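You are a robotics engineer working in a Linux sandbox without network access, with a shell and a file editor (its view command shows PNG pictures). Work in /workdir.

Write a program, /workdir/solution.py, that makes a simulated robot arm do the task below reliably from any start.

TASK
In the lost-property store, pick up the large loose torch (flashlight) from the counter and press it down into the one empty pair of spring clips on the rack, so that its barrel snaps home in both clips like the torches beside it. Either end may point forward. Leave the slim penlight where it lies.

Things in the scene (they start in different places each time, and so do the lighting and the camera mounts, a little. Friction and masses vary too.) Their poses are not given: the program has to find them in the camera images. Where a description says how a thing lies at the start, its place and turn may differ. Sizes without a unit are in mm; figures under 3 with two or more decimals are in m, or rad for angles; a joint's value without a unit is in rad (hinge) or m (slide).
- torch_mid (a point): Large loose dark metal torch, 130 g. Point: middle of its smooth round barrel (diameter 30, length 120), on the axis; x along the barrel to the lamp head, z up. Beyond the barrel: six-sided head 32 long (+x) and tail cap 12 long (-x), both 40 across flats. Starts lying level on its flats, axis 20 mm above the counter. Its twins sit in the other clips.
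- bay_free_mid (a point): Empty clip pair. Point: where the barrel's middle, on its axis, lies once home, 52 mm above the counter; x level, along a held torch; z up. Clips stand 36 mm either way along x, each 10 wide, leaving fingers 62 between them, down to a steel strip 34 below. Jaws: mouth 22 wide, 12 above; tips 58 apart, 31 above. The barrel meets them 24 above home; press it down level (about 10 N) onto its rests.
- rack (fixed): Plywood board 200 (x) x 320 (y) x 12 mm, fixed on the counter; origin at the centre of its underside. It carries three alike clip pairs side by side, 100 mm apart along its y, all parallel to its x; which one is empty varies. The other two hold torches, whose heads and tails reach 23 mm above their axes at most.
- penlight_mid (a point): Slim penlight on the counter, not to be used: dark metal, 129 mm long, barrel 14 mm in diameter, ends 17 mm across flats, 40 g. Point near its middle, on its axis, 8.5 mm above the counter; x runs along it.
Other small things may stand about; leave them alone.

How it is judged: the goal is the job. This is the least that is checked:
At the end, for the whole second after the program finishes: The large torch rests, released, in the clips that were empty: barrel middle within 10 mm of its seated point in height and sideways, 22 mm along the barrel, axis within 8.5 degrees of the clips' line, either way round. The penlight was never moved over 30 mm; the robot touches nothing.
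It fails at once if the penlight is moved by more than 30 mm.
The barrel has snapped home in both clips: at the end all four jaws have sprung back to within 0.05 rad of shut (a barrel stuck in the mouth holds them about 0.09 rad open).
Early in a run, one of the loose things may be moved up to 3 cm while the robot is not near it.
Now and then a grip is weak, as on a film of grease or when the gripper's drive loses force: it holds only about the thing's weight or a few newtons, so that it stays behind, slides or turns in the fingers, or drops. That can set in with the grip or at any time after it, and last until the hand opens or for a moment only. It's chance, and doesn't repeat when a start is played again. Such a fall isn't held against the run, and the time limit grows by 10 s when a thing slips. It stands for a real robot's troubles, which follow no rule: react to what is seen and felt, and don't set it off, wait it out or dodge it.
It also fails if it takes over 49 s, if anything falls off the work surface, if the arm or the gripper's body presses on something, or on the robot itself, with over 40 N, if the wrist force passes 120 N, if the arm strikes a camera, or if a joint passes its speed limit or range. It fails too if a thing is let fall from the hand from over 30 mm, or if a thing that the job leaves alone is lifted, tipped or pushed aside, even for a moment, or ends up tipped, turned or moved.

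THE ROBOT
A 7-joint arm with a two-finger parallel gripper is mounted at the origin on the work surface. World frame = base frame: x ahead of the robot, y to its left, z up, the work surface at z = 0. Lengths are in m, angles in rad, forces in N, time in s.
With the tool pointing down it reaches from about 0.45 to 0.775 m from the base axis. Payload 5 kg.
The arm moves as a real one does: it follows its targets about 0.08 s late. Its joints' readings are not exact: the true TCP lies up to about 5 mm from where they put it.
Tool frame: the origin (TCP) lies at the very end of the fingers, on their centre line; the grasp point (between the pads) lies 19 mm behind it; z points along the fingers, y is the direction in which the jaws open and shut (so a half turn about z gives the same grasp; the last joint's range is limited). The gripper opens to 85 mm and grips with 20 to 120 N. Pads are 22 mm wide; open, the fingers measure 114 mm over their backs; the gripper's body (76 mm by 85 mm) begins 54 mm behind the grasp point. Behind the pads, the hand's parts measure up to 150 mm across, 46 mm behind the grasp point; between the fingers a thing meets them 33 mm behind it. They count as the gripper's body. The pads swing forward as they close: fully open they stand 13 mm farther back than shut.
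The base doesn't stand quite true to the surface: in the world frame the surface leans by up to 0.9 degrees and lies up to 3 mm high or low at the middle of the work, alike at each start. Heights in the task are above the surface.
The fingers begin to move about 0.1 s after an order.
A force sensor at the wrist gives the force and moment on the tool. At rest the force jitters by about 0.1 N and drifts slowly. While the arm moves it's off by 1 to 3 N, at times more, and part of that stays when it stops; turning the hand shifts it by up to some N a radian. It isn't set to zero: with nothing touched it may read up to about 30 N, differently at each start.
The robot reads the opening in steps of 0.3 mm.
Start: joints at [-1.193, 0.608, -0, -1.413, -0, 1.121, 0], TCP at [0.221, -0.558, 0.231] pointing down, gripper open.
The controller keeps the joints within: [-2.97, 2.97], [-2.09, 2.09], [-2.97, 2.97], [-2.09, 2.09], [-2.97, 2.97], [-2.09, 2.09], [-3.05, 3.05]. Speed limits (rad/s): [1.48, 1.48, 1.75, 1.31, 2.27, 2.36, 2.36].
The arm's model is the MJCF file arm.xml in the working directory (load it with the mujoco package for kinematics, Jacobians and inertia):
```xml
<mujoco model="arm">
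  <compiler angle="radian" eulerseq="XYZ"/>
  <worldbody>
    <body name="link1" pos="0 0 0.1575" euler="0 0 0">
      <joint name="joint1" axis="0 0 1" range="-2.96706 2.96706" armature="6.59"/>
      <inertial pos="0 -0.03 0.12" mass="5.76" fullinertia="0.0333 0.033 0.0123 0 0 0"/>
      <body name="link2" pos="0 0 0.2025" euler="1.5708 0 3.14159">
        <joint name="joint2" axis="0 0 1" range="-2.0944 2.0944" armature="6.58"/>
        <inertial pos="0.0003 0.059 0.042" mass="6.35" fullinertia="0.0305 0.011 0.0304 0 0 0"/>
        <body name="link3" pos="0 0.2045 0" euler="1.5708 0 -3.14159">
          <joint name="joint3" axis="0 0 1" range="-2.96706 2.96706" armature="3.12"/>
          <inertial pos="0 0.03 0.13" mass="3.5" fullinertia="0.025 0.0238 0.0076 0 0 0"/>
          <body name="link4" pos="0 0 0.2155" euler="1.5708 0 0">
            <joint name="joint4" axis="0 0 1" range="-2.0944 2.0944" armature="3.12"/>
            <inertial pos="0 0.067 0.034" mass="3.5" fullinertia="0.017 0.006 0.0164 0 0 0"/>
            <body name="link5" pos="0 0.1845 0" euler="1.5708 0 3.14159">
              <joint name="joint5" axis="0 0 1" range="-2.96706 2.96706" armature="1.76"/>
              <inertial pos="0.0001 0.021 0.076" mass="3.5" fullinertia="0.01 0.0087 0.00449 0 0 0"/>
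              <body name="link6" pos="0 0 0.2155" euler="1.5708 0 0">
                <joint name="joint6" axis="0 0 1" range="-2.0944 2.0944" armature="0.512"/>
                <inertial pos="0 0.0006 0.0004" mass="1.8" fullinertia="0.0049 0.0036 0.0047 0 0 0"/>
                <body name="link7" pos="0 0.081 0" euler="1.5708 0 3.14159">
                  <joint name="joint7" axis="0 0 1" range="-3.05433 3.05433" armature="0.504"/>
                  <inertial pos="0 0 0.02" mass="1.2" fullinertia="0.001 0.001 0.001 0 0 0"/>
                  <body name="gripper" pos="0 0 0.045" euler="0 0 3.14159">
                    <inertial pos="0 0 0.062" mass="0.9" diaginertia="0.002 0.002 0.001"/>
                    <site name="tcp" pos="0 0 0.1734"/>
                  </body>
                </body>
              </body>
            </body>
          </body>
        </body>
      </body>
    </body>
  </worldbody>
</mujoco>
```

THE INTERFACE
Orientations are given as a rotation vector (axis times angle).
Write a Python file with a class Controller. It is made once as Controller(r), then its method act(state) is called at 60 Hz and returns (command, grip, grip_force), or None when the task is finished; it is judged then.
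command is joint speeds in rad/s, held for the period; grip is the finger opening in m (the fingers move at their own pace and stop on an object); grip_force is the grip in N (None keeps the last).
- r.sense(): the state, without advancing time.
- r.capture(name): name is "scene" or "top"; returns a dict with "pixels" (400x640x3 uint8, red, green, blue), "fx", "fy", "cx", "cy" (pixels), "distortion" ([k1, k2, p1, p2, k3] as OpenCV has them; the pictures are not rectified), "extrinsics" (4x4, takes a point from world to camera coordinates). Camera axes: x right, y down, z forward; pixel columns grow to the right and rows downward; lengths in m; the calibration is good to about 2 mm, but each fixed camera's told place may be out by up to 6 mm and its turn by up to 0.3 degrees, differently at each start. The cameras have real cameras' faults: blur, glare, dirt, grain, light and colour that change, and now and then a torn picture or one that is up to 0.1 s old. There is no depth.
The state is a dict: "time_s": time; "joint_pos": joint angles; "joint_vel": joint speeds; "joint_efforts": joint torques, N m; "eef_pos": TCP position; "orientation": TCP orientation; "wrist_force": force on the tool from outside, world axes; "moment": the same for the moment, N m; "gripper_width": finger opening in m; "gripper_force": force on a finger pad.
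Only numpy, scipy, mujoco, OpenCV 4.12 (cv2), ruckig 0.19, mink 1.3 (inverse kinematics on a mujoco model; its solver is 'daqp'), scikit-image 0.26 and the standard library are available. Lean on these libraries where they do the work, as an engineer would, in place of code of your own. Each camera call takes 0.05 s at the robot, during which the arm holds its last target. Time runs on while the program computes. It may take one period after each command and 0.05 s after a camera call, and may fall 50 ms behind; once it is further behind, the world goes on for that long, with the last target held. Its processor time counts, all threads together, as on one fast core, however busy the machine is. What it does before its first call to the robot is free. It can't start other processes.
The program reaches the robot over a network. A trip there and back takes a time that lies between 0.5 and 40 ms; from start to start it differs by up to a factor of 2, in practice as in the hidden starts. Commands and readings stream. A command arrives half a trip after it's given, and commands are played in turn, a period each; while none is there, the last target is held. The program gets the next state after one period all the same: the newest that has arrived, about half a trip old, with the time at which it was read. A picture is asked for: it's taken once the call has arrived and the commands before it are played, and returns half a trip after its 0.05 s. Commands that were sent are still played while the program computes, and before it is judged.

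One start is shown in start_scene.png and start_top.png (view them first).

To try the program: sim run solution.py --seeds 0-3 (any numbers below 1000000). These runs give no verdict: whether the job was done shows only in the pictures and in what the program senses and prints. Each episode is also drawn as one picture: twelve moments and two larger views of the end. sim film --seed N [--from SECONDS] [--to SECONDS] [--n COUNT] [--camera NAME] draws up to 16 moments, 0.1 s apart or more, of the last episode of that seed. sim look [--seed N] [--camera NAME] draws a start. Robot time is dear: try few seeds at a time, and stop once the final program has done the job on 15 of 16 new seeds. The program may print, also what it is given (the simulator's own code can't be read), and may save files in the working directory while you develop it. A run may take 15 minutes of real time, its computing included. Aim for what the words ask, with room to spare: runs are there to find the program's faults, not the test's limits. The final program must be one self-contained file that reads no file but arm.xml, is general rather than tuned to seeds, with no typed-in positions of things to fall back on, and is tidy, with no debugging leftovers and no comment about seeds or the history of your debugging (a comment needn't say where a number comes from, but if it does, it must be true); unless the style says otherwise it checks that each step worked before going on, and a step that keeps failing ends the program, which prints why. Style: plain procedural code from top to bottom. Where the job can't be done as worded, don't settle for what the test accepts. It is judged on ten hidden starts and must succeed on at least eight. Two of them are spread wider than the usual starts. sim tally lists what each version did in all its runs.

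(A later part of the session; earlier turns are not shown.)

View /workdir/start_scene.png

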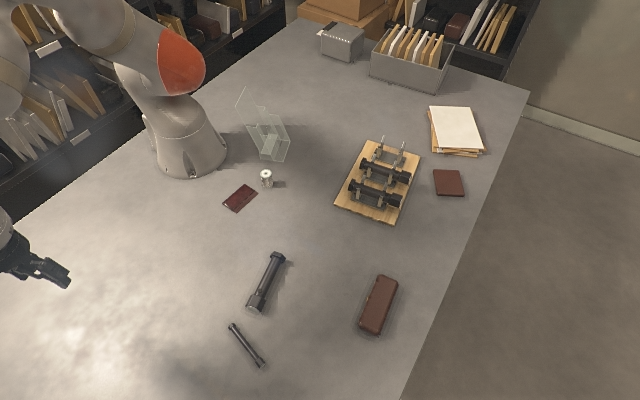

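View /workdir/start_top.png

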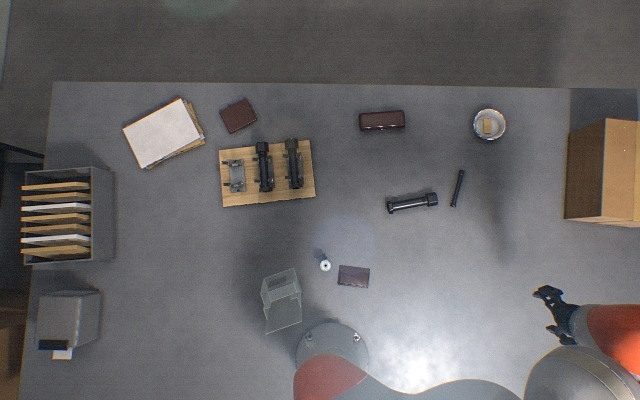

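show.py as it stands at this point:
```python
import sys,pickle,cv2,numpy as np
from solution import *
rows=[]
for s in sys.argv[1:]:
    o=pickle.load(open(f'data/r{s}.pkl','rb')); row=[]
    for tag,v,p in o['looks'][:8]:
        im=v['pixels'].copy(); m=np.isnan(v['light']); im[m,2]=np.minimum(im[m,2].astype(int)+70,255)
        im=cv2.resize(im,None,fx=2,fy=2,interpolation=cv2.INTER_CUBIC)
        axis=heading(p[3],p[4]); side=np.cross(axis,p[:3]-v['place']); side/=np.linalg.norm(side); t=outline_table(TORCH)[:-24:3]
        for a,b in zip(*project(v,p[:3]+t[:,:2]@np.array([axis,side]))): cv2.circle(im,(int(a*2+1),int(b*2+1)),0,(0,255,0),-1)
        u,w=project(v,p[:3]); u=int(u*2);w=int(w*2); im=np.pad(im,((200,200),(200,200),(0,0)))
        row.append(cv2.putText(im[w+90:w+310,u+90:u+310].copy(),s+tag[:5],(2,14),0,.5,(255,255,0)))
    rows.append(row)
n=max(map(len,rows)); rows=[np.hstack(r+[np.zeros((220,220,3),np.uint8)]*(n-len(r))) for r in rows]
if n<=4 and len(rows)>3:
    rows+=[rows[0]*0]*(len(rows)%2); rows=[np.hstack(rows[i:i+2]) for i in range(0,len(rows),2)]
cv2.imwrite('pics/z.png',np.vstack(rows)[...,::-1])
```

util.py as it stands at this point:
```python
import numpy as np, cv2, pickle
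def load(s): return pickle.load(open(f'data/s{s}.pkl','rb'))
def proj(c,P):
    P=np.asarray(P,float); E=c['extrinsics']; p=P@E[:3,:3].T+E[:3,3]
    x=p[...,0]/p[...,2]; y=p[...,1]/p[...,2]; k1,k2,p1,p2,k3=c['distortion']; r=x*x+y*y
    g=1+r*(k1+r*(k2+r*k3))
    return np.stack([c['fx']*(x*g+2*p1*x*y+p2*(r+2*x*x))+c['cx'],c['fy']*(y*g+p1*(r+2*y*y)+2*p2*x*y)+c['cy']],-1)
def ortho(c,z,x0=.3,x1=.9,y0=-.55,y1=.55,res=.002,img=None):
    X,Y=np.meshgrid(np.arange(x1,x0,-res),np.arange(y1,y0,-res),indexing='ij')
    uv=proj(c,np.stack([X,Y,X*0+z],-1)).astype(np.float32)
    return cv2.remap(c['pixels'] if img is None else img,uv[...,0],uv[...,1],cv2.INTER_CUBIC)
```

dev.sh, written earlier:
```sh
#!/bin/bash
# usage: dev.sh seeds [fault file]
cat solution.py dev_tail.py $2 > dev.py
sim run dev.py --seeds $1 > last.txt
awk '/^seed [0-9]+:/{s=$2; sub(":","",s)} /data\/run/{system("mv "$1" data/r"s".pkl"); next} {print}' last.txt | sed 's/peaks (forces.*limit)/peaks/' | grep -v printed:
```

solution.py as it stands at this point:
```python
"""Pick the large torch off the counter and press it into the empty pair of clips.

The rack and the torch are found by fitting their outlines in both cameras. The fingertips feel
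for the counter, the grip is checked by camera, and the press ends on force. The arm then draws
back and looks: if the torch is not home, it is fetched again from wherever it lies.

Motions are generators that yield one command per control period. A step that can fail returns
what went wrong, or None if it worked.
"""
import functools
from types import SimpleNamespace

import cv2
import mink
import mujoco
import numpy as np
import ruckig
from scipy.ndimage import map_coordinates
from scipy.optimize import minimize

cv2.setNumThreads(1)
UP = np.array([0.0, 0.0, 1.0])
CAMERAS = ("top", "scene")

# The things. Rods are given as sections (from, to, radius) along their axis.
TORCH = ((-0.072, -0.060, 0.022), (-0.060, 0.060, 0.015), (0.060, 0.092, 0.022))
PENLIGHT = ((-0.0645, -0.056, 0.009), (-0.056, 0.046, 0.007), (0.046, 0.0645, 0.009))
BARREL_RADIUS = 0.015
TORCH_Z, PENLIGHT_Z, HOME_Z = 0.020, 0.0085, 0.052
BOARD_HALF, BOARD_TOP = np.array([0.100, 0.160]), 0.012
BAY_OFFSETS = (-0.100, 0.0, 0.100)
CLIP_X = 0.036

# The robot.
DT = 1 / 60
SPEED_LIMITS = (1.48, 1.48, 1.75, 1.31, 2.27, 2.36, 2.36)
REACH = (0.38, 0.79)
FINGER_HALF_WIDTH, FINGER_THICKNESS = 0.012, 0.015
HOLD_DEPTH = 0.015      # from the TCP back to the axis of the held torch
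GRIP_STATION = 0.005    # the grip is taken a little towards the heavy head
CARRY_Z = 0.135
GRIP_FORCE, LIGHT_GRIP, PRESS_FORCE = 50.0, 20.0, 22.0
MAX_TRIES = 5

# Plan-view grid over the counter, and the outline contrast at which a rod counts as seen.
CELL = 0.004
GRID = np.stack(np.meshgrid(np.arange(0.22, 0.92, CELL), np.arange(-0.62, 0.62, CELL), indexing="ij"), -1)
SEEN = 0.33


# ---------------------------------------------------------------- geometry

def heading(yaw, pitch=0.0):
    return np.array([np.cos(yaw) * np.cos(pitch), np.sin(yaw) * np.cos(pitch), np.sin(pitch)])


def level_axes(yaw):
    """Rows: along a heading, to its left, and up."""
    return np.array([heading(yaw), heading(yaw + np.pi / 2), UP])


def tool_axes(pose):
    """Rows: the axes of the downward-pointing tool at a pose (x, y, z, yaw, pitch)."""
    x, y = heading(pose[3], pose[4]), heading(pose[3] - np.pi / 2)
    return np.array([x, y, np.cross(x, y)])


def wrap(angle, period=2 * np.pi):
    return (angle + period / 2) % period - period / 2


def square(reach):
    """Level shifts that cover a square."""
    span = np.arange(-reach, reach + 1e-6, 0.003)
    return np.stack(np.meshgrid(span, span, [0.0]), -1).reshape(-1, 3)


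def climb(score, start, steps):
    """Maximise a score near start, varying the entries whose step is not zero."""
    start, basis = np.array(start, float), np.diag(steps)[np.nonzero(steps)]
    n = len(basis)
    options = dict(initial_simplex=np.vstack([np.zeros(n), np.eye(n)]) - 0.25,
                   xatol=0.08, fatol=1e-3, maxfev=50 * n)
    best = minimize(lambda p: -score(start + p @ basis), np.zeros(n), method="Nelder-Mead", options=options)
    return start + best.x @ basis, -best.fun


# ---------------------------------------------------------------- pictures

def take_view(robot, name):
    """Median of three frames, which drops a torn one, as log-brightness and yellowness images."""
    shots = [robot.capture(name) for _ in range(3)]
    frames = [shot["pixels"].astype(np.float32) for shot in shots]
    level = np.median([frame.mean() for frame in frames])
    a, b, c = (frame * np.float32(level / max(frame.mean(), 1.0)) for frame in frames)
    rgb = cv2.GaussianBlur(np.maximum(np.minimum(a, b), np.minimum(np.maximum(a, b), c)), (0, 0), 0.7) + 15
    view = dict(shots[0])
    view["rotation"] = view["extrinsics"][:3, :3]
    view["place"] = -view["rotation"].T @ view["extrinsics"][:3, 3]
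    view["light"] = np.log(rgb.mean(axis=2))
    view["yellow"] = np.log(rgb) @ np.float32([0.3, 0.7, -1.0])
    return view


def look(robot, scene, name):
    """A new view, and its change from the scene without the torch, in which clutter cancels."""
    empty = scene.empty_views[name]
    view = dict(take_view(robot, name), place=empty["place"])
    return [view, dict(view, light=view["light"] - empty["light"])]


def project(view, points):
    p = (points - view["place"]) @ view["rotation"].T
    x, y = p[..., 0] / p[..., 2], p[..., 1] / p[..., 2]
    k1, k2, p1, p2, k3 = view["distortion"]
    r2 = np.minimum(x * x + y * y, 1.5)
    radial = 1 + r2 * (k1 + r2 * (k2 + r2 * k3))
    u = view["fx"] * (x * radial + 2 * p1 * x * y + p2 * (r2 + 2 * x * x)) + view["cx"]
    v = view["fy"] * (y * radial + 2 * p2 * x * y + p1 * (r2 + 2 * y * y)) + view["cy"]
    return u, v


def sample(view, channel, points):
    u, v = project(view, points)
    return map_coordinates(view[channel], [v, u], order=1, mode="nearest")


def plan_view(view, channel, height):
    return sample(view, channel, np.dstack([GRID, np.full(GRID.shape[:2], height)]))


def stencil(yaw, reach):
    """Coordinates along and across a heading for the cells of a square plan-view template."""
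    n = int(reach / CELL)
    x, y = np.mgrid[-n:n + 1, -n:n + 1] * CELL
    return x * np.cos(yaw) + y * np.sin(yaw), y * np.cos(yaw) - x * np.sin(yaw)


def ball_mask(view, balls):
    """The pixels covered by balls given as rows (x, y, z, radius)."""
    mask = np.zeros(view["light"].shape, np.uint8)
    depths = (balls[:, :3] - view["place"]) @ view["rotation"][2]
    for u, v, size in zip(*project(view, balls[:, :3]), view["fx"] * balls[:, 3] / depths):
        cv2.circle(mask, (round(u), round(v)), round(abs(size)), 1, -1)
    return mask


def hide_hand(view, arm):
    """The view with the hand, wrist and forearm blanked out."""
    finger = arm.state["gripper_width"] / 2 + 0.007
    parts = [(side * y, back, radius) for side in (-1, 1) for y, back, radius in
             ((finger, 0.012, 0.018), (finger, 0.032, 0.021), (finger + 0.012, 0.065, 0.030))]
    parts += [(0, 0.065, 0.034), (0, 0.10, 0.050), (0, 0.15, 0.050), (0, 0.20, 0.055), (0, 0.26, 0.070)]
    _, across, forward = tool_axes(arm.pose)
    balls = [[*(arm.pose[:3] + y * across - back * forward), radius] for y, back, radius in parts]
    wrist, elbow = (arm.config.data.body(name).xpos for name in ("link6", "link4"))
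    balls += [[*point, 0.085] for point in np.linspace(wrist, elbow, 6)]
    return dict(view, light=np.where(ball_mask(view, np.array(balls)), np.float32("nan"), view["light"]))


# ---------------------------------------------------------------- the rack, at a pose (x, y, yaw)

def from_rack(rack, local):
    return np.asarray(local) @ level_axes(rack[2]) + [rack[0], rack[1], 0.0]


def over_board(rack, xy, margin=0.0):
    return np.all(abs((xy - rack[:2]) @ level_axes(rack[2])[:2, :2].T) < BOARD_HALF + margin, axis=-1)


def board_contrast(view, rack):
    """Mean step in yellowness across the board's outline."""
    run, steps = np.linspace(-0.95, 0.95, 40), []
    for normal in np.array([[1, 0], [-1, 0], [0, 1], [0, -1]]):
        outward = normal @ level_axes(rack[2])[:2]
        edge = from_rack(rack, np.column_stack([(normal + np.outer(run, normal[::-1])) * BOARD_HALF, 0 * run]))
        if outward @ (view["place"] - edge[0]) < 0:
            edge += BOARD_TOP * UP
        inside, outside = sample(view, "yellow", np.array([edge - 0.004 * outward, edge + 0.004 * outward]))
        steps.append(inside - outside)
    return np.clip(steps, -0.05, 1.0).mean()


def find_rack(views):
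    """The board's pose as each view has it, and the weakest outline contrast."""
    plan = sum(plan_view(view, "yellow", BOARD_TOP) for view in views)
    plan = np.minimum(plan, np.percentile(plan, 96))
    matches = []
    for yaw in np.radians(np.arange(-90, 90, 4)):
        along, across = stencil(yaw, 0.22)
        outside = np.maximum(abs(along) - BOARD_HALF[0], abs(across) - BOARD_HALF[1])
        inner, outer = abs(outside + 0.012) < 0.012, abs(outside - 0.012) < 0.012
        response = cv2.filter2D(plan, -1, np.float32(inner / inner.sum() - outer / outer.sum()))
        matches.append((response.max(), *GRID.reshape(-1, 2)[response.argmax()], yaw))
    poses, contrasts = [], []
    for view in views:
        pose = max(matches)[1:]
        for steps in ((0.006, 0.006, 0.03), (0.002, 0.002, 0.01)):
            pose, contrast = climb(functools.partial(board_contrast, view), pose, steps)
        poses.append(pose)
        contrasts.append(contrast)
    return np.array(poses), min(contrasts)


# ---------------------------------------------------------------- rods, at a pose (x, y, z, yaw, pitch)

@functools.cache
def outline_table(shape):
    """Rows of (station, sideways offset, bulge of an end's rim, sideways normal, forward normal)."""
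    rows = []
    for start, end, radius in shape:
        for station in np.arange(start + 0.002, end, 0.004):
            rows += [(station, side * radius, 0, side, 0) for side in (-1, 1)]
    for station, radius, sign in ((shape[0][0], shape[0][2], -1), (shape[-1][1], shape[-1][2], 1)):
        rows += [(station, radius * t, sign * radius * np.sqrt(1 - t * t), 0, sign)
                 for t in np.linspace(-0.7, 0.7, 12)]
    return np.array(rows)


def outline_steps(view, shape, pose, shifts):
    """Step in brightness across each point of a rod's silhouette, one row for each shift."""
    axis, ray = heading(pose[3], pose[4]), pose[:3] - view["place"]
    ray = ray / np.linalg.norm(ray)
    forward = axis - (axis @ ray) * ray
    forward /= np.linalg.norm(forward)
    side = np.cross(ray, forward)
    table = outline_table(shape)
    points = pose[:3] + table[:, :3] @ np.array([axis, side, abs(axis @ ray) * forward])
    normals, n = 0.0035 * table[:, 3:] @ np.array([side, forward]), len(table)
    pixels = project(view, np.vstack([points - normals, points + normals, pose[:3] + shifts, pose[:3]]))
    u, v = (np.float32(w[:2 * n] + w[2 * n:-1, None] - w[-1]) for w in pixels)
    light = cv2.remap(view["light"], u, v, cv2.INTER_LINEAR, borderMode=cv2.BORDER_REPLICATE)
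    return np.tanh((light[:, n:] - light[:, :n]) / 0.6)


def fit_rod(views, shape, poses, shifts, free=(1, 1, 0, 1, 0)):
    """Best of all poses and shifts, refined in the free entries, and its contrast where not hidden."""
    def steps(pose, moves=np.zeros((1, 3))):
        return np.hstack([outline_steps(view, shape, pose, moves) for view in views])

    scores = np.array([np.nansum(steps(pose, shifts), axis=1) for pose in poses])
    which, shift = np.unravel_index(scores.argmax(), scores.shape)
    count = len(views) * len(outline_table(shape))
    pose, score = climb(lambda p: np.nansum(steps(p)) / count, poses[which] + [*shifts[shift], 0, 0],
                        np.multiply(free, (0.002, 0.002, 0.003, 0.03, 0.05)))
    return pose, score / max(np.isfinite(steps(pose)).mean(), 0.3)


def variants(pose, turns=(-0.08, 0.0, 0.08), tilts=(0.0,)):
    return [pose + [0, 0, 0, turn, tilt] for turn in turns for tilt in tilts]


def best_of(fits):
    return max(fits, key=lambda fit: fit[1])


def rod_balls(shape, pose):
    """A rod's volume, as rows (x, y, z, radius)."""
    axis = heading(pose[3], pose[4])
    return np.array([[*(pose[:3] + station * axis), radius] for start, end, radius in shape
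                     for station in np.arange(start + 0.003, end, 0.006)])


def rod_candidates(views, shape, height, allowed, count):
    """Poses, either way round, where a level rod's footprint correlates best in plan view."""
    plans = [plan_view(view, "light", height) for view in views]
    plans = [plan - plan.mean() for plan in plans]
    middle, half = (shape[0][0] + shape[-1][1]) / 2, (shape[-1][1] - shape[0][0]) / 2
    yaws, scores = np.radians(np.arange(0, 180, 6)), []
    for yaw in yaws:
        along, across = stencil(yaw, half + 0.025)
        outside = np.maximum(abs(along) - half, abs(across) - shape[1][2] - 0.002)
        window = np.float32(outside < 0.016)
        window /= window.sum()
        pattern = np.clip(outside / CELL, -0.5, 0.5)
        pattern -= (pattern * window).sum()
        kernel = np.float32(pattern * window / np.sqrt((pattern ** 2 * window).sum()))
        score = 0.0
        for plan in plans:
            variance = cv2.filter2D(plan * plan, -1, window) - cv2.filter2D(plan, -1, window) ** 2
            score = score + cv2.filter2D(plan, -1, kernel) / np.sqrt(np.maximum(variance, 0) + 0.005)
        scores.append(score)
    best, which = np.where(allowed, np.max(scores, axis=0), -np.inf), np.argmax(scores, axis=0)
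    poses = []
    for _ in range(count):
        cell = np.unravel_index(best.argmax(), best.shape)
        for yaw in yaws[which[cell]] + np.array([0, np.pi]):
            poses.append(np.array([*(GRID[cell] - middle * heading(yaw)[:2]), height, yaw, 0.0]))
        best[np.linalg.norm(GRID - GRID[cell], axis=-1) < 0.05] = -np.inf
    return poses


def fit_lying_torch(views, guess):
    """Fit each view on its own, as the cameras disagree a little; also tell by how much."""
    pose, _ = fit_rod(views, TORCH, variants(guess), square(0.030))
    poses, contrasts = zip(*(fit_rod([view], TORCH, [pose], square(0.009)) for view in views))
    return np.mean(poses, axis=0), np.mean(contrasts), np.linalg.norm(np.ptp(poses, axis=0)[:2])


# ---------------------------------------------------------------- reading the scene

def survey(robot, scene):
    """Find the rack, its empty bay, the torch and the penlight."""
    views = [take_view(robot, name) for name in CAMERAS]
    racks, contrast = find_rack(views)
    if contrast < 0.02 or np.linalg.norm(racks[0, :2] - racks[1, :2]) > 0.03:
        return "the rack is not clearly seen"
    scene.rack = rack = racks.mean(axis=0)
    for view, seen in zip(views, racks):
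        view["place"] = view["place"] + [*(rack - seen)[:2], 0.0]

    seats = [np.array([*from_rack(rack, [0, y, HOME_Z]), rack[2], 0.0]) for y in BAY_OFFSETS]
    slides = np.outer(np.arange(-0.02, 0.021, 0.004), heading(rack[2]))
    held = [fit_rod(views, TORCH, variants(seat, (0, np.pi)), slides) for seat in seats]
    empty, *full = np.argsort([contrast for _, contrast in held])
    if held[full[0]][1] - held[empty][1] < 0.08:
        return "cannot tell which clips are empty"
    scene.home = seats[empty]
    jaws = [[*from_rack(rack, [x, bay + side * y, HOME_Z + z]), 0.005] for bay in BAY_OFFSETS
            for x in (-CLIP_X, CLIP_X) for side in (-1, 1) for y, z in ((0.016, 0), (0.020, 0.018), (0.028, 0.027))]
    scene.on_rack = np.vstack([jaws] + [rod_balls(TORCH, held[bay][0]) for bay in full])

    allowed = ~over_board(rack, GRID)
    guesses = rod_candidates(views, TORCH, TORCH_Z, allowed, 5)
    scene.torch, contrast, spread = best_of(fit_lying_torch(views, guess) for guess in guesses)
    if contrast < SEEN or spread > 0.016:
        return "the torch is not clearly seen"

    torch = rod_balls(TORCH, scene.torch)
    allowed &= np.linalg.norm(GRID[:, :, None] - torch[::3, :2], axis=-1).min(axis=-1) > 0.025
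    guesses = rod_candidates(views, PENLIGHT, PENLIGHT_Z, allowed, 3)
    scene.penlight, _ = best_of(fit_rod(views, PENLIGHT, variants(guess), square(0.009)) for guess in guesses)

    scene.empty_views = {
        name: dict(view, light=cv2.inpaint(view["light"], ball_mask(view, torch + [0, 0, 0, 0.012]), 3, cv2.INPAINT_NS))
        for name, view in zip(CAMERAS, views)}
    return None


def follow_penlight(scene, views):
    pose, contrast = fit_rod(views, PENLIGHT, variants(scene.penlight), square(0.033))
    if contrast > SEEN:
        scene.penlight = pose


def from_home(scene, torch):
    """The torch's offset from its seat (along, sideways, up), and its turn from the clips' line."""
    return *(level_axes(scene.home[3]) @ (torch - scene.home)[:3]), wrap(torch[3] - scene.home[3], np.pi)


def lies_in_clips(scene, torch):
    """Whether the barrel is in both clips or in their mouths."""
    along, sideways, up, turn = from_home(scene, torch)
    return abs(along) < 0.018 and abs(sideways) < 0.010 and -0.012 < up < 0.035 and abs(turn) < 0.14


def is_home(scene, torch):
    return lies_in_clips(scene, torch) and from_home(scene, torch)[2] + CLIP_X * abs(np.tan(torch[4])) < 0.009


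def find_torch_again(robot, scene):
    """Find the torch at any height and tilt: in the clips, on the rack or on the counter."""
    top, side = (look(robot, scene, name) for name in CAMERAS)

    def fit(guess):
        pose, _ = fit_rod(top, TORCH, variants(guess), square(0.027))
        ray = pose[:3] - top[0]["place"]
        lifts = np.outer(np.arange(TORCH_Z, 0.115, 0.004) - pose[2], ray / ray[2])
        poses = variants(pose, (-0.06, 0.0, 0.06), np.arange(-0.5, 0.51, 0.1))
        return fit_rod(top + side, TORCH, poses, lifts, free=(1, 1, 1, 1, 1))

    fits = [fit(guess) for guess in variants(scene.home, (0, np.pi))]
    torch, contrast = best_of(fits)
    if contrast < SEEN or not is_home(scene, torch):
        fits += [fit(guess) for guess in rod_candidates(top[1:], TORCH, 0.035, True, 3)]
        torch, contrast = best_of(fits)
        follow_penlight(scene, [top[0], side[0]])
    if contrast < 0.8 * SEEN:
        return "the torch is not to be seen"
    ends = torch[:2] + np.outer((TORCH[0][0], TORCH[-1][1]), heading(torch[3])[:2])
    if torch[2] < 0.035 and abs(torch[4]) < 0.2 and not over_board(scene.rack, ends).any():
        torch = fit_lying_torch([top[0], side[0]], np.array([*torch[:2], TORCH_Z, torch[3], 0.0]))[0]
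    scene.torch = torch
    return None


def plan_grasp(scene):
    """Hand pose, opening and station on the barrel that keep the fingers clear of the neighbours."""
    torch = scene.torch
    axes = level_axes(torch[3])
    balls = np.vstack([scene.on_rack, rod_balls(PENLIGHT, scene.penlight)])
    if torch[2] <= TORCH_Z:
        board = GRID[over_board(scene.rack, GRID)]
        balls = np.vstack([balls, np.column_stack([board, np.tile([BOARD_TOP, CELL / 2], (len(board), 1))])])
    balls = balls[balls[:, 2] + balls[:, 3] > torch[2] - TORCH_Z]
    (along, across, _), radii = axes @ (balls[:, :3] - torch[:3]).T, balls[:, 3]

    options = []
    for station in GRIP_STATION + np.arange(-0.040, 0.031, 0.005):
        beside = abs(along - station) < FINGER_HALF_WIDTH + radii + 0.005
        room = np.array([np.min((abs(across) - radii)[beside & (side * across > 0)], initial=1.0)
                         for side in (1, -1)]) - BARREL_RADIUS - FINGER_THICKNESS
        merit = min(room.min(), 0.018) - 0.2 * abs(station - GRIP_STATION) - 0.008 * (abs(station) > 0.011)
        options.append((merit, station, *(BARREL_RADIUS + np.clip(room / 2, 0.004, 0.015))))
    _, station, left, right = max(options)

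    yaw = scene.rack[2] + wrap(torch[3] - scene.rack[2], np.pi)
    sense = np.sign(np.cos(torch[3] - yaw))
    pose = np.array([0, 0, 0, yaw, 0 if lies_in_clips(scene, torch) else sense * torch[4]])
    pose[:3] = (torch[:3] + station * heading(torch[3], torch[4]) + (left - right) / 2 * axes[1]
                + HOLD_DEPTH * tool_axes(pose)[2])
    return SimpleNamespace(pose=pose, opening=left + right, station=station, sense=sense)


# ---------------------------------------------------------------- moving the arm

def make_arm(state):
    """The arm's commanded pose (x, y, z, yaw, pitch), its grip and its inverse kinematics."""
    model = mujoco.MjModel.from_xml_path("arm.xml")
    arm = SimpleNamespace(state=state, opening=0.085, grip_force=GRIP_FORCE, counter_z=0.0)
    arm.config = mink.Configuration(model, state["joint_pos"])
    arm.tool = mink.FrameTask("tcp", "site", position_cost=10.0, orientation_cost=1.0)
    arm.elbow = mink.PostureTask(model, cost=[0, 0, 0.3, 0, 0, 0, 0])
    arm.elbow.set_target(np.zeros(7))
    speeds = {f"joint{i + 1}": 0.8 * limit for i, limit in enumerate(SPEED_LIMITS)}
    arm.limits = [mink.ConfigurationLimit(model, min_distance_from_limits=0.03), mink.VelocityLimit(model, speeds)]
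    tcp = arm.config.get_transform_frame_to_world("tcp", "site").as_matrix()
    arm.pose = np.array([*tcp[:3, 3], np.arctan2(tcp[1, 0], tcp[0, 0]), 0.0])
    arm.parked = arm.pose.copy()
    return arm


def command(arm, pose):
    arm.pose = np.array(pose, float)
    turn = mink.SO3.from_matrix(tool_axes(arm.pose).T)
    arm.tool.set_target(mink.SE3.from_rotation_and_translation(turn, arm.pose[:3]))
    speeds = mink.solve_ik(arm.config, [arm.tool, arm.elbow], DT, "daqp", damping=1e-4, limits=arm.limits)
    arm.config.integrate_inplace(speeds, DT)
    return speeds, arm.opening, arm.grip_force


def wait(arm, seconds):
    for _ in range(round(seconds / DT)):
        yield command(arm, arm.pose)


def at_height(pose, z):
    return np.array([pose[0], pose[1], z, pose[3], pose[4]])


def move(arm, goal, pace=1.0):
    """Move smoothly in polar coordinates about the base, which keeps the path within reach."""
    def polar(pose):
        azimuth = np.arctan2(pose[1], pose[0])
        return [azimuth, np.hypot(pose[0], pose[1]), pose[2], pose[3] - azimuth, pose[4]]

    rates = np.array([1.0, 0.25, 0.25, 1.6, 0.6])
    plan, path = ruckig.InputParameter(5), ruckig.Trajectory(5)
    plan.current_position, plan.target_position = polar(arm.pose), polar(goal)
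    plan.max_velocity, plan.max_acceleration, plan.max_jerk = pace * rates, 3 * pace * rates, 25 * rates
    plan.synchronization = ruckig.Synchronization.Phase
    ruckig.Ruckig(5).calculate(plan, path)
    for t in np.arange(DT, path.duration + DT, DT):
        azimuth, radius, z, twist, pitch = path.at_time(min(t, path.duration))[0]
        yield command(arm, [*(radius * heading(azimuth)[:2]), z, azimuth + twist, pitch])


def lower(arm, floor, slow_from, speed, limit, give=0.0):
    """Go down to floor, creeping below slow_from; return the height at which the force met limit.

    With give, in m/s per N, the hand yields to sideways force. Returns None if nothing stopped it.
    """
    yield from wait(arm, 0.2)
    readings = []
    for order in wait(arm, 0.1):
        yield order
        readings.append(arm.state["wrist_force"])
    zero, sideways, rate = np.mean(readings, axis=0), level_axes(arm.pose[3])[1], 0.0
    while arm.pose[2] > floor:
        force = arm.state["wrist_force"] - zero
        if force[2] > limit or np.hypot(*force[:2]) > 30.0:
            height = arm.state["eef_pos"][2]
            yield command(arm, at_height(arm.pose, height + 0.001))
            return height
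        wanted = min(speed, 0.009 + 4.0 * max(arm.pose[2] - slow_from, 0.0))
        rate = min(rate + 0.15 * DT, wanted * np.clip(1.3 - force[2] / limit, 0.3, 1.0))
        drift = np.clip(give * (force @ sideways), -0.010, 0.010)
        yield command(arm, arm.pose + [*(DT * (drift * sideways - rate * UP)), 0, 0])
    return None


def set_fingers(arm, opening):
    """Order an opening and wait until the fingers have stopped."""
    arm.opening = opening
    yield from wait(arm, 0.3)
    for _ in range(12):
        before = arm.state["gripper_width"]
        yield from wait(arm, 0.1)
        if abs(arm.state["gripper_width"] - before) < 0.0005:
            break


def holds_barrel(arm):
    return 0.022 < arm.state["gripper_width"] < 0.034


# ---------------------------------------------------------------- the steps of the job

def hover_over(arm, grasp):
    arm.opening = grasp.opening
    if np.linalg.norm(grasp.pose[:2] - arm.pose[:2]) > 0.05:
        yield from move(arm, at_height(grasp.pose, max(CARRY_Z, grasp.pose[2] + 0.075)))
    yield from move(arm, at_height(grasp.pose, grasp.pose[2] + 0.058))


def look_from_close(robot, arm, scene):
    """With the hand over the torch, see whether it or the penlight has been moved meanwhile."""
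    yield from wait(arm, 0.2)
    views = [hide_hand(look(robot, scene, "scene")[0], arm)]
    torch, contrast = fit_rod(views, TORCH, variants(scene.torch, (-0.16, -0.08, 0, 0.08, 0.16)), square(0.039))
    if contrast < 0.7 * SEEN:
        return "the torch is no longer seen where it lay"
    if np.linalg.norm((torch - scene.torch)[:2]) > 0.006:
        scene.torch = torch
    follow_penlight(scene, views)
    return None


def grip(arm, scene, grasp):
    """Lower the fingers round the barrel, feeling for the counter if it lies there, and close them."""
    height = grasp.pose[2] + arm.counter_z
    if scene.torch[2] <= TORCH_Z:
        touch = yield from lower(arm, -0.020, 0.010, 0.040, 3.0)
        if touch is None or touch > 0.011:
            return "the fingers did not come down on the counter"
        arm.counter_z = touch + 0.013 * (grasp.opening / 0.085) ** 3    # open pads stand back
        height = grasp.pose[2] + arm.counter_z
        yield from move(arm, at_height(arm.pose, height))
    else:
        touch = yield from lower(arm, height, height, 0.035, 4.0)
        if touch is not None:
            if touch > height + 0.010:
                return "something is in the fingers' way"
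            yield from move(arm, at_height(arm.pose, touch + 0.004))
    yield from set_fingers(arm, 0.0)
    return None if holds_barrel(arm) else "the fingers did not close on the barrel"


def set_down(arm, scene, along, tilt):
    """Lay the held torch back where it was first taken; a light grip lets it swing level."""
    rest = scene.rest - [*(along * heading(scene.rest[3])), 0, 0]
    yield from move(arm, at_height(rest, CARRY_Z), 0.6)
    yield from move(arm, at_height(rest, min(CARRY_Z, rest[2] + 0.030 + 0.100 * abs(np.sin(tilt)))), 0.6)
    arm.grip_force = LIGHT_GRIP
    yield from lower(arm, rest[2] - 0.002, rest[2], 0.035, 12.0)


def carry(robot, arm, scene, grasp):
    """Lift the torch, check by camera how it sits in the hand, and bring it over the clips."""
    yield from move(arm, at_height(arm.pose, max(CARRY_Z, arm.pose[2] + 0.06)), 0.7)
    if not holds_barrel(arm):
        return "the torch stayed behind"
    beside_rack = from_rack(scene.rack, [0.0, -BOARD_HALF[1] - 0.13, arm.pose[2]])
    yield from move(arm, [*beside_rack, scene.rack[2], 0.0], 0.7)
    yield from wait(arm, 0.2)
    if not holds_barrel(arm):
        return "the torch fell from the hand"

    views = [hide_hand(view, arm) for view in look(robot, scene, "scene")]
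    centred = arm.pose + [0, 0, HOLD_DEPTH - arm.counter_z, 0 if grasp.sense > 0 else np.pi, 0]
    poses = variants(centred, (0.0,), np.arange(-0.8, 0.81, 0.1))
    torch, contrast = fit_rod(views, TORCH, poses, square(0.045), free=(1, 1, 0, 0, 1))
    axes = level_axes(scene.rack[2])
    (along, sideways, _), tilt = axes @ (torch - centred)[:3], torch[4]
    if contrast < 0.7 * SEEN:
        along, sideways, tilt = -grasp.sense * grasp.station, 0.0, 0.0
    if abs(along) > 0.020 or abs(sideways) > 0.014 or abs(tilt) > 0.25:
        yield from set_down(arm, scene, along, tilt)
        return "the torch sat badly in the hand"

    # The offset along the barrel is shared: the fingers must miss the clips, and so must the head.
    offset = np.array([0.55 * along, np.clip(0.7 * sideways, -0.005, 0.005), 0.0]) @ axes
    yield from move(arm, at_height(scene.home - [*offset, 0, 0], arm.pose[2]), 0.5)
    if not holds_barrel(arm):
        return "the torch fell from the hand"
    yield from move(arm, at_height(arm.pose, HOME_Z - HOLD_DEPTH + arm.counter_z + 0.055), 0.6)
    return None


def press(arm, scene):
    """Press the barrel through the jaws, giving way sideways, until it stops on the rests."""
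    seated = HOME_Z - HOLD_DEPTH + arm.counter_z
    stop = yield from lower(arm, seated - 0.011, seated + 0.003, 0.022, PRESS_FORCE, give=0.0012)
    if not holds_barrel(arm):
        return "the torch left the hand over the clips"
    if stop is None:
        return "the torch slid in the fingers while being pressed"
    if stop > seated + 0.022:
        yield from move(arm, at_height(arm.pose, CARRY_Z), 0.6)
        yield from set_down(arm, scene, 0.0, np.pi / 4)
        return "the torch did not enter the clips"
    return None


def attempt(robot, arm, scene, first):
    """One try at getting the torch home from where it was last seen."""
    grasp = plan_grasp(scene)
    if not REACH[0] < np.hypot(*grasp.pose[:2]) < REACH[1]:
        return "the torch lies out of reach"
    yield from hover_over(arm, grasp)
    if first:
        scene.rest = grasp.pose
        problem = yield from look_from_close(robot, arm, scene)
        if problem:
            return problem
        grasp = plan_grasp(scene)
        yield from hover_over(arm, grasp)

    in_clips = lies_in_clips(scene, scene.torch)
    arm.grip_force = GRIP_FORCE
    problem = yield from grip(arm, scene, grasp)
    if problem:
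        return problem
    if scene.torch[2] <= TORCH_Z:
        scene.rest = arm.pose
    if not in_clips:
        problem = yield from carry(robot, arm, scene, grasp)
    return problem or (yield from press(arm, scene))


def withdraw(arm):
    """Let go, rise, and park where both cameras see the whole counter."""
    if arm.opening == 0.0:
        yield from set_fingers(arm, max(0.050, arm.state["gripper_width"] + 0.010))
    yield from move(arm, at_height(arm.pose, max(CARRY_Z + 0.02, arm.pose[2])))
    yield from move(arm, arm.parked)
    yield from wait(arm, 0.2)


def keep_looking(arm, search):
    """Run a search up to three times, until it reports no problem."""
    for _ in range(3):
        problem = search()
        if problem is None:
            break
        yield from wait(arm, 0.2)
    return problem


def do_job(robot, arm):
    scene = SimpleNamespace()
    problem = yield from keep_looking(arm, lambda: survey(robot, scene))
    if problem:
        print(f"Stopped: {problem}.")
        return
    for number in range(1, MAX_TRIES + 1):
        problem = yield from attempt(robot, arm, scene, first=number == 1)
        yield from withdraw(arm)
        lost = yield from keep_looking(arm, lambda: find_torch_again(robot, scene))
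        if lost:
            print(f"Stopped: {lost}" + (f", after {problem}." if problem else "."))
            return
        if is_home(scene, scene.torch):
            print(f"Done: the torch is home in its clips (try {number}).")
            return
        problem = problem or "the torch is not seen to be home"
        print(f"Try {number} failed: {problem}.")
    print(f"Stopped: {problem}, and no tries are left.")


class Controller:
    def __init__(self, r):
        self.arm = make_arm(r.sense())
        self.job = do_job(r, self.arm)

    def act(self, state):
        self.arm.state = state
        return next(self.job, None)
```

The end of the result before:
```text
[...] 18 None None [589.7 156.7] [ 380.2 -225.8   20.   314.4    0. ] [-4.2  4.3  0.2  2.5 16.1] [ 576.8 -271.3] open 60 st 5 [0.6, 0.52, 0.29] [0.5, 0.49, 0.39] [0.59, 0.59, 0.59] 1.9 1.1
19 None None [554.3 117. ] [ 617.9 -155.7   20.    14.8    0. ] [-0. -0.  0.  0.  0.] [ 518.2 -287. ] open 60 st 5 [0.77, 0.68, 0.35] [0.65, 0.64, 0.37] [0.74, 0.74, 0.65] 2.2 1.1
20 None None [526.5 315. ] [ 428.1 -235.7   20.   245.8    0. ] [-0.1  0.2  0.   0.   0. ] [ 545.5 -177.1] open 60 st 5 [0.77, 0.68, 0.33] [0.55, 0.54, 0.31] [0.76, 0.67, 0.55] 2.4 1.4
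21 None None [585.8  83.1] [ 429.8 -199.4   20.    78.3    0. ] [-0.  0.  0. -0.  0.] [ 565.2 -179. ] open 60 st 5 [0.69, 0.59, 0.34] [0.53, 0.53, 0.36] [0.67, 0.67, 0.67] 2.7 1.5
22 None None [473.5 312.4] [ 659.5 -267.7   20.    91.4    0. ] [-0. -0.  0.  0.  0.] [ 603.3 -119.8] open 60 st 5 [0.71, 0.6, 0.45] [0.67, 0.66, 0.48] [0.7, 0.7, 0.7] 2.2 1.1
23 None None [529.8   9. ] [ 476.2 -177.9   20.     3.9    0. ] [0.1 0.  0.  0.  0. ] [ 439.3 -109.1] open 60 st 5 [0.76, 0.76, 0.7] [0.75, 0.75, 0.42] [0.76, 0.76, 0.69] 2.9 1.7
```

```bash
cd /workdir; python - <<'E'
s=open('solution.py').read()
a=s.index("    ends = torch[:2]"); b=s.index("    scene.torch = torch\n    return None\n\n\ndef plan")
s=s[:a]+'''    if torch[2] < 0.045 and not over_board(scene.rack, torch[:2], margin=0.030):
        flat, flat_contrast, spread = fit_lying_torch(top + side, np.array([*torch[:2], TORCH_Z, torch[3], 0.0]))
        if flat_contrast > 0.9 * contrast and spread < 0.012:
            torch = flat
'''+s[b:]
s=s.replace("rod_candidates(views, TORCH, TORCH_Z, allowed, 5)","rod_candidates(views, TORCH, TORCH_Z, allowed, 4)")
open('solution.py','w').write(s)
E
./dev.sh 0-7; python show.py 0 1 2 3 4 5 6 7
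```

View /workdir/pics/z.png

```text
seed 0: ran (23.0 s, 2.1 s of it while the program computed)
  peaks: {'wrist_N': 22.53, 'joint_speed': 0.67}
    survey torch [ 481.5 -103.7   20.   313.3    0. ] home [565.5 367.6  52.  -11.4   0. ] t 2.3667
      4.8  masked fit torch [-1.4 -1.5  0.   0.8  0. ] 0.55
      4.8  masked fit pen [-2.7 -4.8  0.   4.3  0. ] 0.43
      8.2  lower in grip -> -1.0 counter 0.0 drift [0. 0.] w 60.0
     11.2  masked fit torch [-10.9   2.6   0.    0.    0.8] 0.64
     17.5  lower in press -> 39.3 counter 3.6 drift [-0.1 -0.7] w 28.4
     21.2 again None [566.  365.6  56.8 -11.4   0.2] from home [ 0.9 -1.8  4.8  0. ] c 0.51
    Done: the torch is home in its clips (try 1).
seed 1: ran (21.41 s, 1.38 s of it while the program computed)
  peaks: {'wrist_N': 24.15, 'joint_speed': 0.67}
    survey torch [ 578.8 -218.    20.   144.7    0. ] home [561.7 233.9  52.   10.4   0. ] t 1.6
      3.9  masked fit torch [-3.5  0.7  0.   0.3  0. ] 0.74
      3.9  masked fit pen [-1.4 -0.1  0.   0.3  0. ] 0.50
      7.1  lower in grip -> 0.5 counter 0.0 drift [0. 0.] w 60.0
     10.2  masked fit torch [ 4.8  5.2  0.   0.  -0.9] 0.59
     16.1  lower in press -> 39.5 counter 5.1 drift [-0.   0.2] w 28.4
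     19.6 again None [566.4 235.2  50.8 190.7   0.7] from home [ 4.8  0.5 -1.2  0.3] c 0.54
    Done: the torch is home in its clips (try 1).
seed 2: ran (22.27 s, 1.33 s of it while the program computed)
  peaks: {'wrist_N': 21.61, 'joint_speed': 0.67}
    survey torch [620.6 -74.6  20.  344.2   0. ] home [606.8 263.2  52.   -9.3   0. ] t 1.5333
      4.0  masked fit torch [13.8  9.6  0.  -0.9  0. ] 0.54
      4.0  masked fit pen [-2.8 -1.2  0.  -0.1  0. ] 0.68
      plan open 59 station 5
      7.7  lower in grip -> 0.1 counter 0.0 drift [0. 0.] w 59.0
     10.9  masked fit torch [-8.   0.6  0.   0.   0. ] 0.74
     16.9  lower in press -> 39.8 counter 4.5 drift [0.2 1.4] w 28.4
     20.5 again None [608.7 268.9  48.4  -9.9   1.3] from home [ 1.   6.  -3.6 -0.6] c 0.67
    Done: the torch is home in its clips (try 1).
seed 3: ran (21.57 s, 1.43 s of it while the program computed)
  peaks: {'wrist_N': 21.85, 'joint_speed': 0.67}
    survey torch [ 610.  -282.9   20.    93.1    0. ] home [512.7 128.4  52.    1.9   0. ] t 1.5833
      3.8  masked fit torch [-2.   3.1  0.  -0.2  0. ] 0.84
      3.8  masked fit pen [17.7 -9.   0.   3.7  0. ] 0.04
      6.9  lower in grip -> 1.5 counter 0.0 drift [0. 0.] w 60.0
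     10.7  masked fit torch [-4.1 -2.4  0.   0.   1.6] 0.86
     16.3  lower in press -> 39.7 counter 6.0 drift [-0.1  3.8] w 28.4
     19.7 again None [515.5 130.8  50.1 182.4   0.3] from home [ 2.9  2.3 -1.9  0.4] c 0.75
    Done: the torch is home in its clips (try 1).
seed 4: ran (21.75 s, 1.44 s of it while the program computed)
  peaks: {'wrist_N': 22.02, 'joint_speed': 0.67}
    survey torch [ 595.3 -224.8   20.   332.2    0. ] home [558.1 112.1  52.  -10.3   0. ] t 1.6917
      4.0  masked fit torch [-10.    2.4   0.    1.2   0. ] 0.79
      4.0  masked fit pen [ 4.6 -4.8  0.   4.   0. ] 0.64
      7.6  lower in grip -> 0.6 counter 0.0 drift [0. 0.] w 60.0
     10.8  masked fit torch [ 5.2 -4.8  0.   0.   5.2] 0.74
     16.6  lower in press -> 39.8 counter 5.1 drift [0.1 0.8] w 28.4
     20.0 again None [560.9 114.6  48.8 -10.2   1.6] from home [ 2.3  2.9 -3.2  0.2] c 0.72
    Done: the torch is home in its clips (try 1).
seed 5: ran (22.88 s, 1.42 s of it while the program computed)
  peaks: {'wrist_N': 26.2, 'joint_speed': 0.67}
    survey torch [ 658.1 -221.3   20.   312.9    0. ] home [529.1 197.1  52.   -5.    0. ] t 1.7417
      4.0  masked fit torch [-11.3  12.3   0.    0.1   0. ] 0.79
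      4.0  masked fit pen [-2.2 -5.3  0.  -3.8  0. ] 0.59
      7.7  lower in grip -> 1.2 counter 0.0 drift [0. 0.] w 60.0
     11.2  masked fit torch [3.9 0.2 0.  0.  1.4] 0.70
     17.5  lower in press -> 39.5 counter 5.8 drift [0.4 4.1] w 28.4
     21.1 again None [535.  196.   55.6  -5.8   1.9] from home [ 5.9 -0.6  3.6 -0.8] c 0.62
    Done: the torch is home in its clips (try 1).
seed 6: ran (22.59 s, 1.62 s of it while the program computed)
  peaks: {'wrist_N': 20.68, 'joint_speed': 0.67}
    survey torch [446.8 -96.5  20.  104.    0. ] home [663.7 172.4  52.   -2.6   0. ] t 1.8667
      4.3  masked fit torch [-1.3  0.2  0.   1.3  0. ] 0.63
      4.3  masked fit pen [-1.2  0.3  0.  -0.   0. ] 0.75
      7.8  lower in grip -> -1.4 counter 0.0 drift [0. 0.] w 60.0
     11.7  masked fit torch [ 0.8 -2.2  0.   0.   2.3] 0.79
     17.4  lower in press -> 40.7 counter 3.2 drift [0.  0.4] w 28.4
     20.8 again None [664.1 173.8  51.3 177.9   0.5] from home [ 0.3  1.4 -0.7  0.5] c 0.73
    Done: the torch is home in its clips (try 1).
seed 7: ran (22.34 s, 1.68 s of it while the program computed)
  peaks: {'wrist_N': 24.14, 'joint_speed': 0.67}
    survey torch [535.9 -63.   20.   59.6   0. ] home [557.9 212.4  52.   -6.2   0. ] t 2.0
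      4.5  masked fit torch [-2.   0.3  0.  -0.5  0. ] 0.71
      4.5  masked fit pen [-1.7  1.5  0.   0.6  0. ] 0.64
      7.9  lower in grip -> -0.7 counter 0.0 drift [0. 0.] w 60.0
     11.7  masked fit torch [-9.9 -2.1  0.   0.  -1. ] 0.61
     17.0  lower in press -> 39.8 counter 3.9 drift [0.1 0.5] w 28.4
     20.6 again None [558.9 213.4  49.9  -6.4   0.5] from home [ 0.9  1.1 -2.1 -0.2] c 0.61
    Done: the torch is home in its clips (try 1).
seed 0 drawn, picture: /workdir/pics/film_35_0.png
seed 1 drawn, picture: /workdir/pics/film_35_1.png
seed 2 drawn, picture: /workdir/pics/film_35_2.png
seed 3 drawn, picture: /workdir/pics/film_35_3.png
seed 4 drawn, picture: /workdir/pics/film_35_4.png
seed 5 drawn, picture: /workdir/pics/film_35_5.png
seed 6 drawn, picture: /workdir/pics/film_35_6.png
seed 7 drawn, picture: /workdir/pics/film_35_7.png
8 run
```

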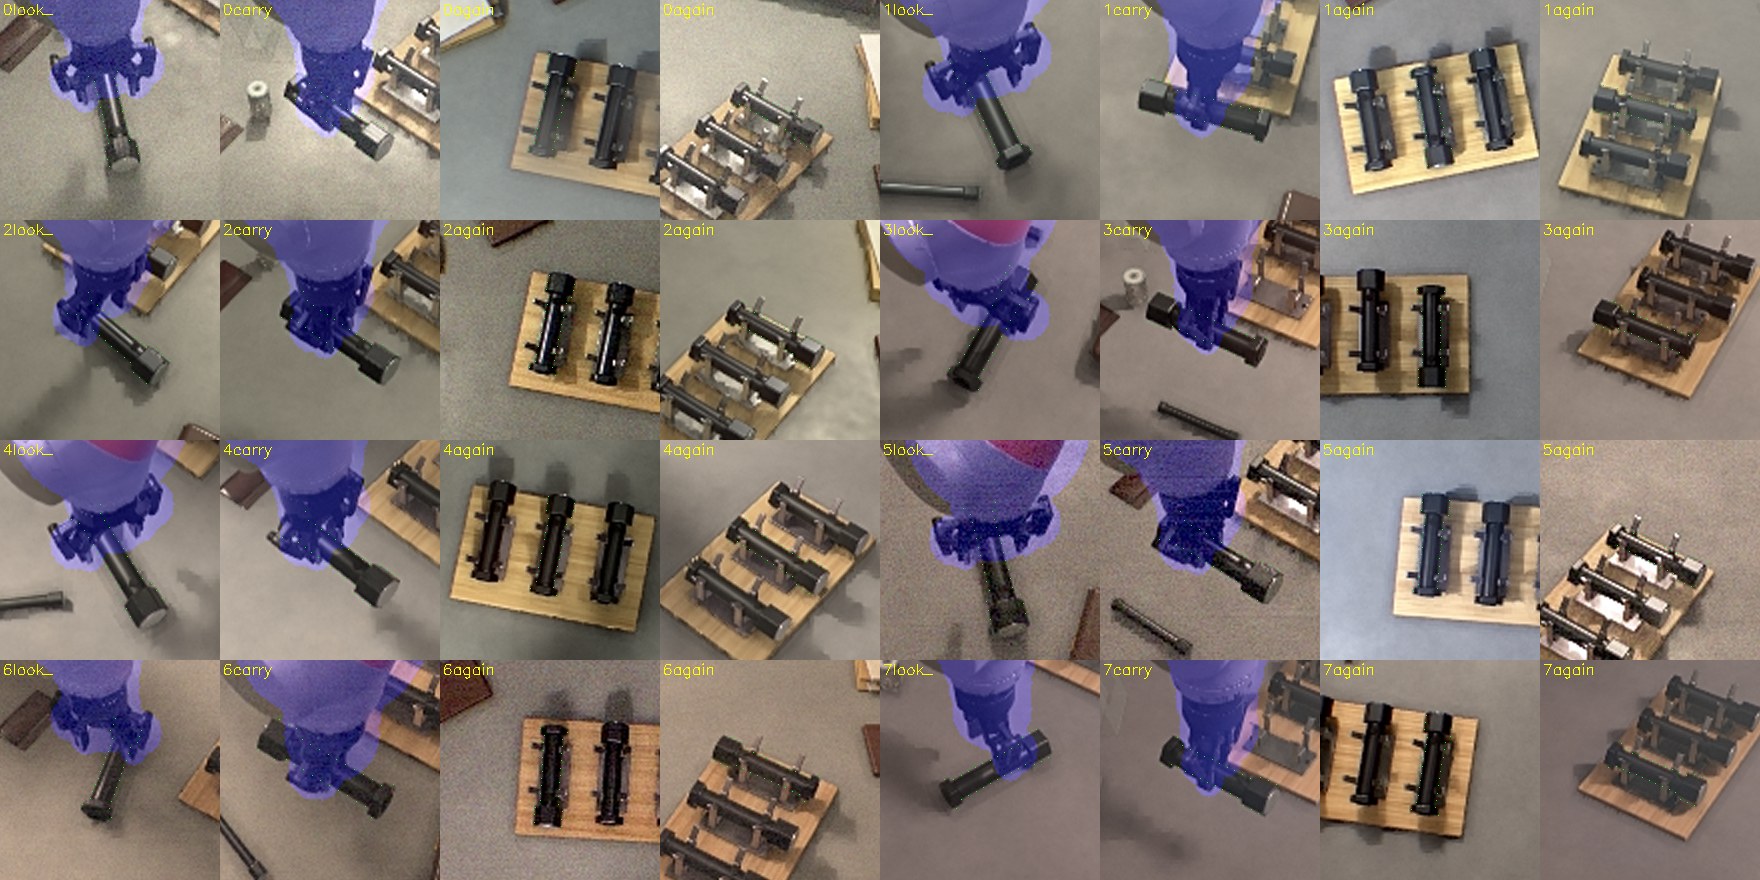

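```bash
cd /workdir; cp solution.py old.py; python - <<'E'
s=open('solution.py').read()
a=s.index("@functools.cache"); b=s.index("def outline_steps")
s=s[:a]+'''@functools.cache
def outline_table(shape):
    """Rows of (station, sideways offset, outer rim, upper rim, sideways normal, forward normal).

    An end's outline is its outer rim. The lens is pale, so the head also has an edge on its upper rim.
    """
    rows = []
    for start, end, radius in shape:
        for station in np.arange(start + 0.002, end, 0.004):
            rows += [(station, side * radius, 0, 0, side, 0) for side in (-1, 1)]
    (tail, _, tail_radius), (_, head, head_radius) = shape[0], shape[-1]
    for t in np.linspace(-0.7, 0.7, 10):
        bulge = np.sqrt(1 - t * t)
        rows += [(tail, tail_radius * t, -tail_radius * bulge, 0, 0, -1),
                 (head, head_radius * t, head_radius * bulge, 0, 0, 1),
                 (head, head_radius * t, 0, head_radius * bulge, 0, 1)]
    return np.array(rows)


'''+s[b:]
s=s.replace("table[:, :3] @ np.array([axis, side, abs(axis @ ray) * forward])","table[:, :4] @ np.array([axis, side, abs(axis @ ray) * forward, (axis @ ray) * forward])").replace("table[:, 3:] @","table[:, 4:] @")
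open('solution.py','w').write(s)
E
sed -i 's/\[:-24:3\]/[:-30:3]/' show.py
cat > t2.py <<'E'
import old,solution,pickle,numpy as np
from util import load
from types import SimpleNamespace
np.set_printoptions(precision=1,suppress=True,linewidth=200)
class R:
    def __init__(s,d): s.d=d; s.i={'top':0,'scene':0}
    def capture(s,n): s.i[n]+=1; return s.d[n][(s.i[n]-1)%len(s.d[n])]
for s in range(24):
    r=R(load(s)); sc=SimpleNamespace(); solution.survey(r,sc); t=sc.torch
    V=[solution.look(r,sc,n)[0] for n in solution.CAMERAS]; v=V[1]
    ax=solution.heading(t[3]); far=np.sign(ax@(t[:3]-v['place']))
    m=solution.ball_mask(v,np.array([[*(t[:3]+far*d*ax),.04] for d in (.03,.06,.09)]))
    vm=dict(v,light=np.where(m,np.float32('nan'),v['light']))
    out=[]
    for M in (old,solution):
        out.append(np.array([M.level_axes(t[3])[:2]@(M.fit_rod([w],M.TORCH,M.variants(t),M.square(.039))[0]-t)[:3]*1e3 for w in (V[0],v,vm)]).ravel())
    print(s,t[[0,1,3]]*[1e3,1e3,57.3],far,*out)
E
python t2.py
```

```text
0 [ 480.8 -103.   313.5] -1.0 [-1.4  1.6  3.8 -1.7  1.1 -2.2] [-1.3  1.7  1.3 -1.6  1.2 -2. ]
1 [ 578.3 -217.5  144.8] 1.0 [-3.2 -1.5  1.7  1.5  1.7  2.2] [-1.8 -1.4  1.6  1.3  1.7  2.3]
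2 [620.7 -74.8 344.1] -1.0 [ 2.1  1.8 -2.5 -1.6 -1.5 -1.7] [ 1.8  1.9 -2.  -1.8 -0.5 -0.4]
3 [ 610.  -282.8   93.2] 1.0 [-2.7 -2.2  2.3  2.3  3.   2.4] [-1.8 -2.2  2.   2.3  3.1  2.7]
4 [ 595.5 -225.   332.2] -1.0 [ -2.8   1.1   2.4  -0.9 -10.   -1.6] [-3.2  1.1  3.3 -0.8  4.  -0.3]
5 [ 656.9 -219.8  313. ] -1.0 [  0.3  -0.6   2.8   0.6 -14.6   0.7] [-0.3 -0.6  0.4  0.4  1.2  0.6]
6 [446.8 -96.4 103.9] 1.0 [-1.3 -1.2  0.9  1.3  1.5  2.4] [-0.5 -1.2  0.7  1.3  2.1  3.2]
7 [536.1 -62.8  59.4] 1.0 [ 1.6 -2.  -2.   2.2 -1.4  2. ] [ 2.3 -2.  -2.1  2.3 -1.4  2.1]
8 [565.3 -35.3 242.5] -1.0 [ -1.3   0.6   1.7  -0.6 -10.    0.4] [-1.1  0.5  0.8 -0.8  2.   0.1]
9 [ 526.8 -226.2  239.9] -1.0 [-3.1  1.1  2.  -1.3  2.2 -0.6] [-3.4  1.   3.2 -1.2  3.7 -0.8]
10 [ 453.4 -393.   345.8] -1.0 [-1.8  1.1  5.9 -1.4  3.3 -2.1] [-1.7  1.1  1.8 -1.3  2.  -1.1]
11 [ 472.6 -164.8  123.1] 1.0 [ -2.3  -0.1   2.1   0.1 -45.7   1.4] [ -1.6  -0.1   1.7   0.1 -45.7   1.4]
12 [ 467.5 -379.6   87. ] 1.0 [ 2.9 -0.4  1.2  0.7  2.4  2. ] [-0.8 -0.7  1.   0.7  2.3  2. ]
13 [ 549.4 -154.4  204.4] 1.0 [-1.6  0.6  0.8 -0.6 -0.3 -1.5] [-1.   0.7  1.  -0.7 -0.3 -1.5]
14 [ 509.3 -224.    35.8] -1.0 [ 0.7 -1.1 -3.2  1.3 -2.   2.2] [ 2.2 -1.2 -2.1  1.1 -1.5  1.8]
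15 [ 618.2 -252.    55.8] 1.0 [-2.5 -3.6 -2.   3.2 -2.5  3.7] [-0.7 -3.6 -1.6  3.3 -2.5  3.5]
16 [ 443.3 -282.4   56.1] -1.0 [-2.7 -1.   0.   0.8 -0.   1.2] [-0.2 -1.   0.2  0.9  0.3  0.5]
17 [ 480.9 -347.9  224.6] 1.0 [-0.7 -0.6  0.8  0.5 -0.4 -0.5] [-0.7 -0.4  0.9  0.5 -0.5 -0.2]
18 [ 379.1 -224.5  314.3] -1.0 [-2.4  1.2  6.  -1.4  0.7 -1.5] [-2.5  1.2  3.  -1.3  2.3 -1. ]
19 [ 618.7 -155.6   14.9] -1.0 [ 2.1 -1.1 -3.5  1.2 11.1  1.3] [ 2.2 -1.1 -2.   1.1 14.5  1.3]
20 [ 428.  -236.1  245.6] -1.0 [ 0.8  2.4 -2.  -2.7 -2.2 -2. ] [ 0.9  2.3 -1.1 -2.5 -0.8 -2. ]
21 [ 429.9 -198.6   78. ] 1.0 [ 0.1 -2.  -1.7  1.8 -1.9  2.5] [ 1.3 -2.1 -1.3  2.  -1.9  2.5]
22 [ 659.6 -266.9   91.3] 1.0 [-5.3 -2.2  3.7  2.4  3.5  2.3] [-3.4 -2.2  3.5  2.4  3.8  2. ]
23 [ 477.  -177.8    3.9] -1.0 [  1.1  -1.2  -2.9   1.1 -13.2   3.1] [ 1.7 -1.2 -1.7  1.1 -0.1  1.1]
```

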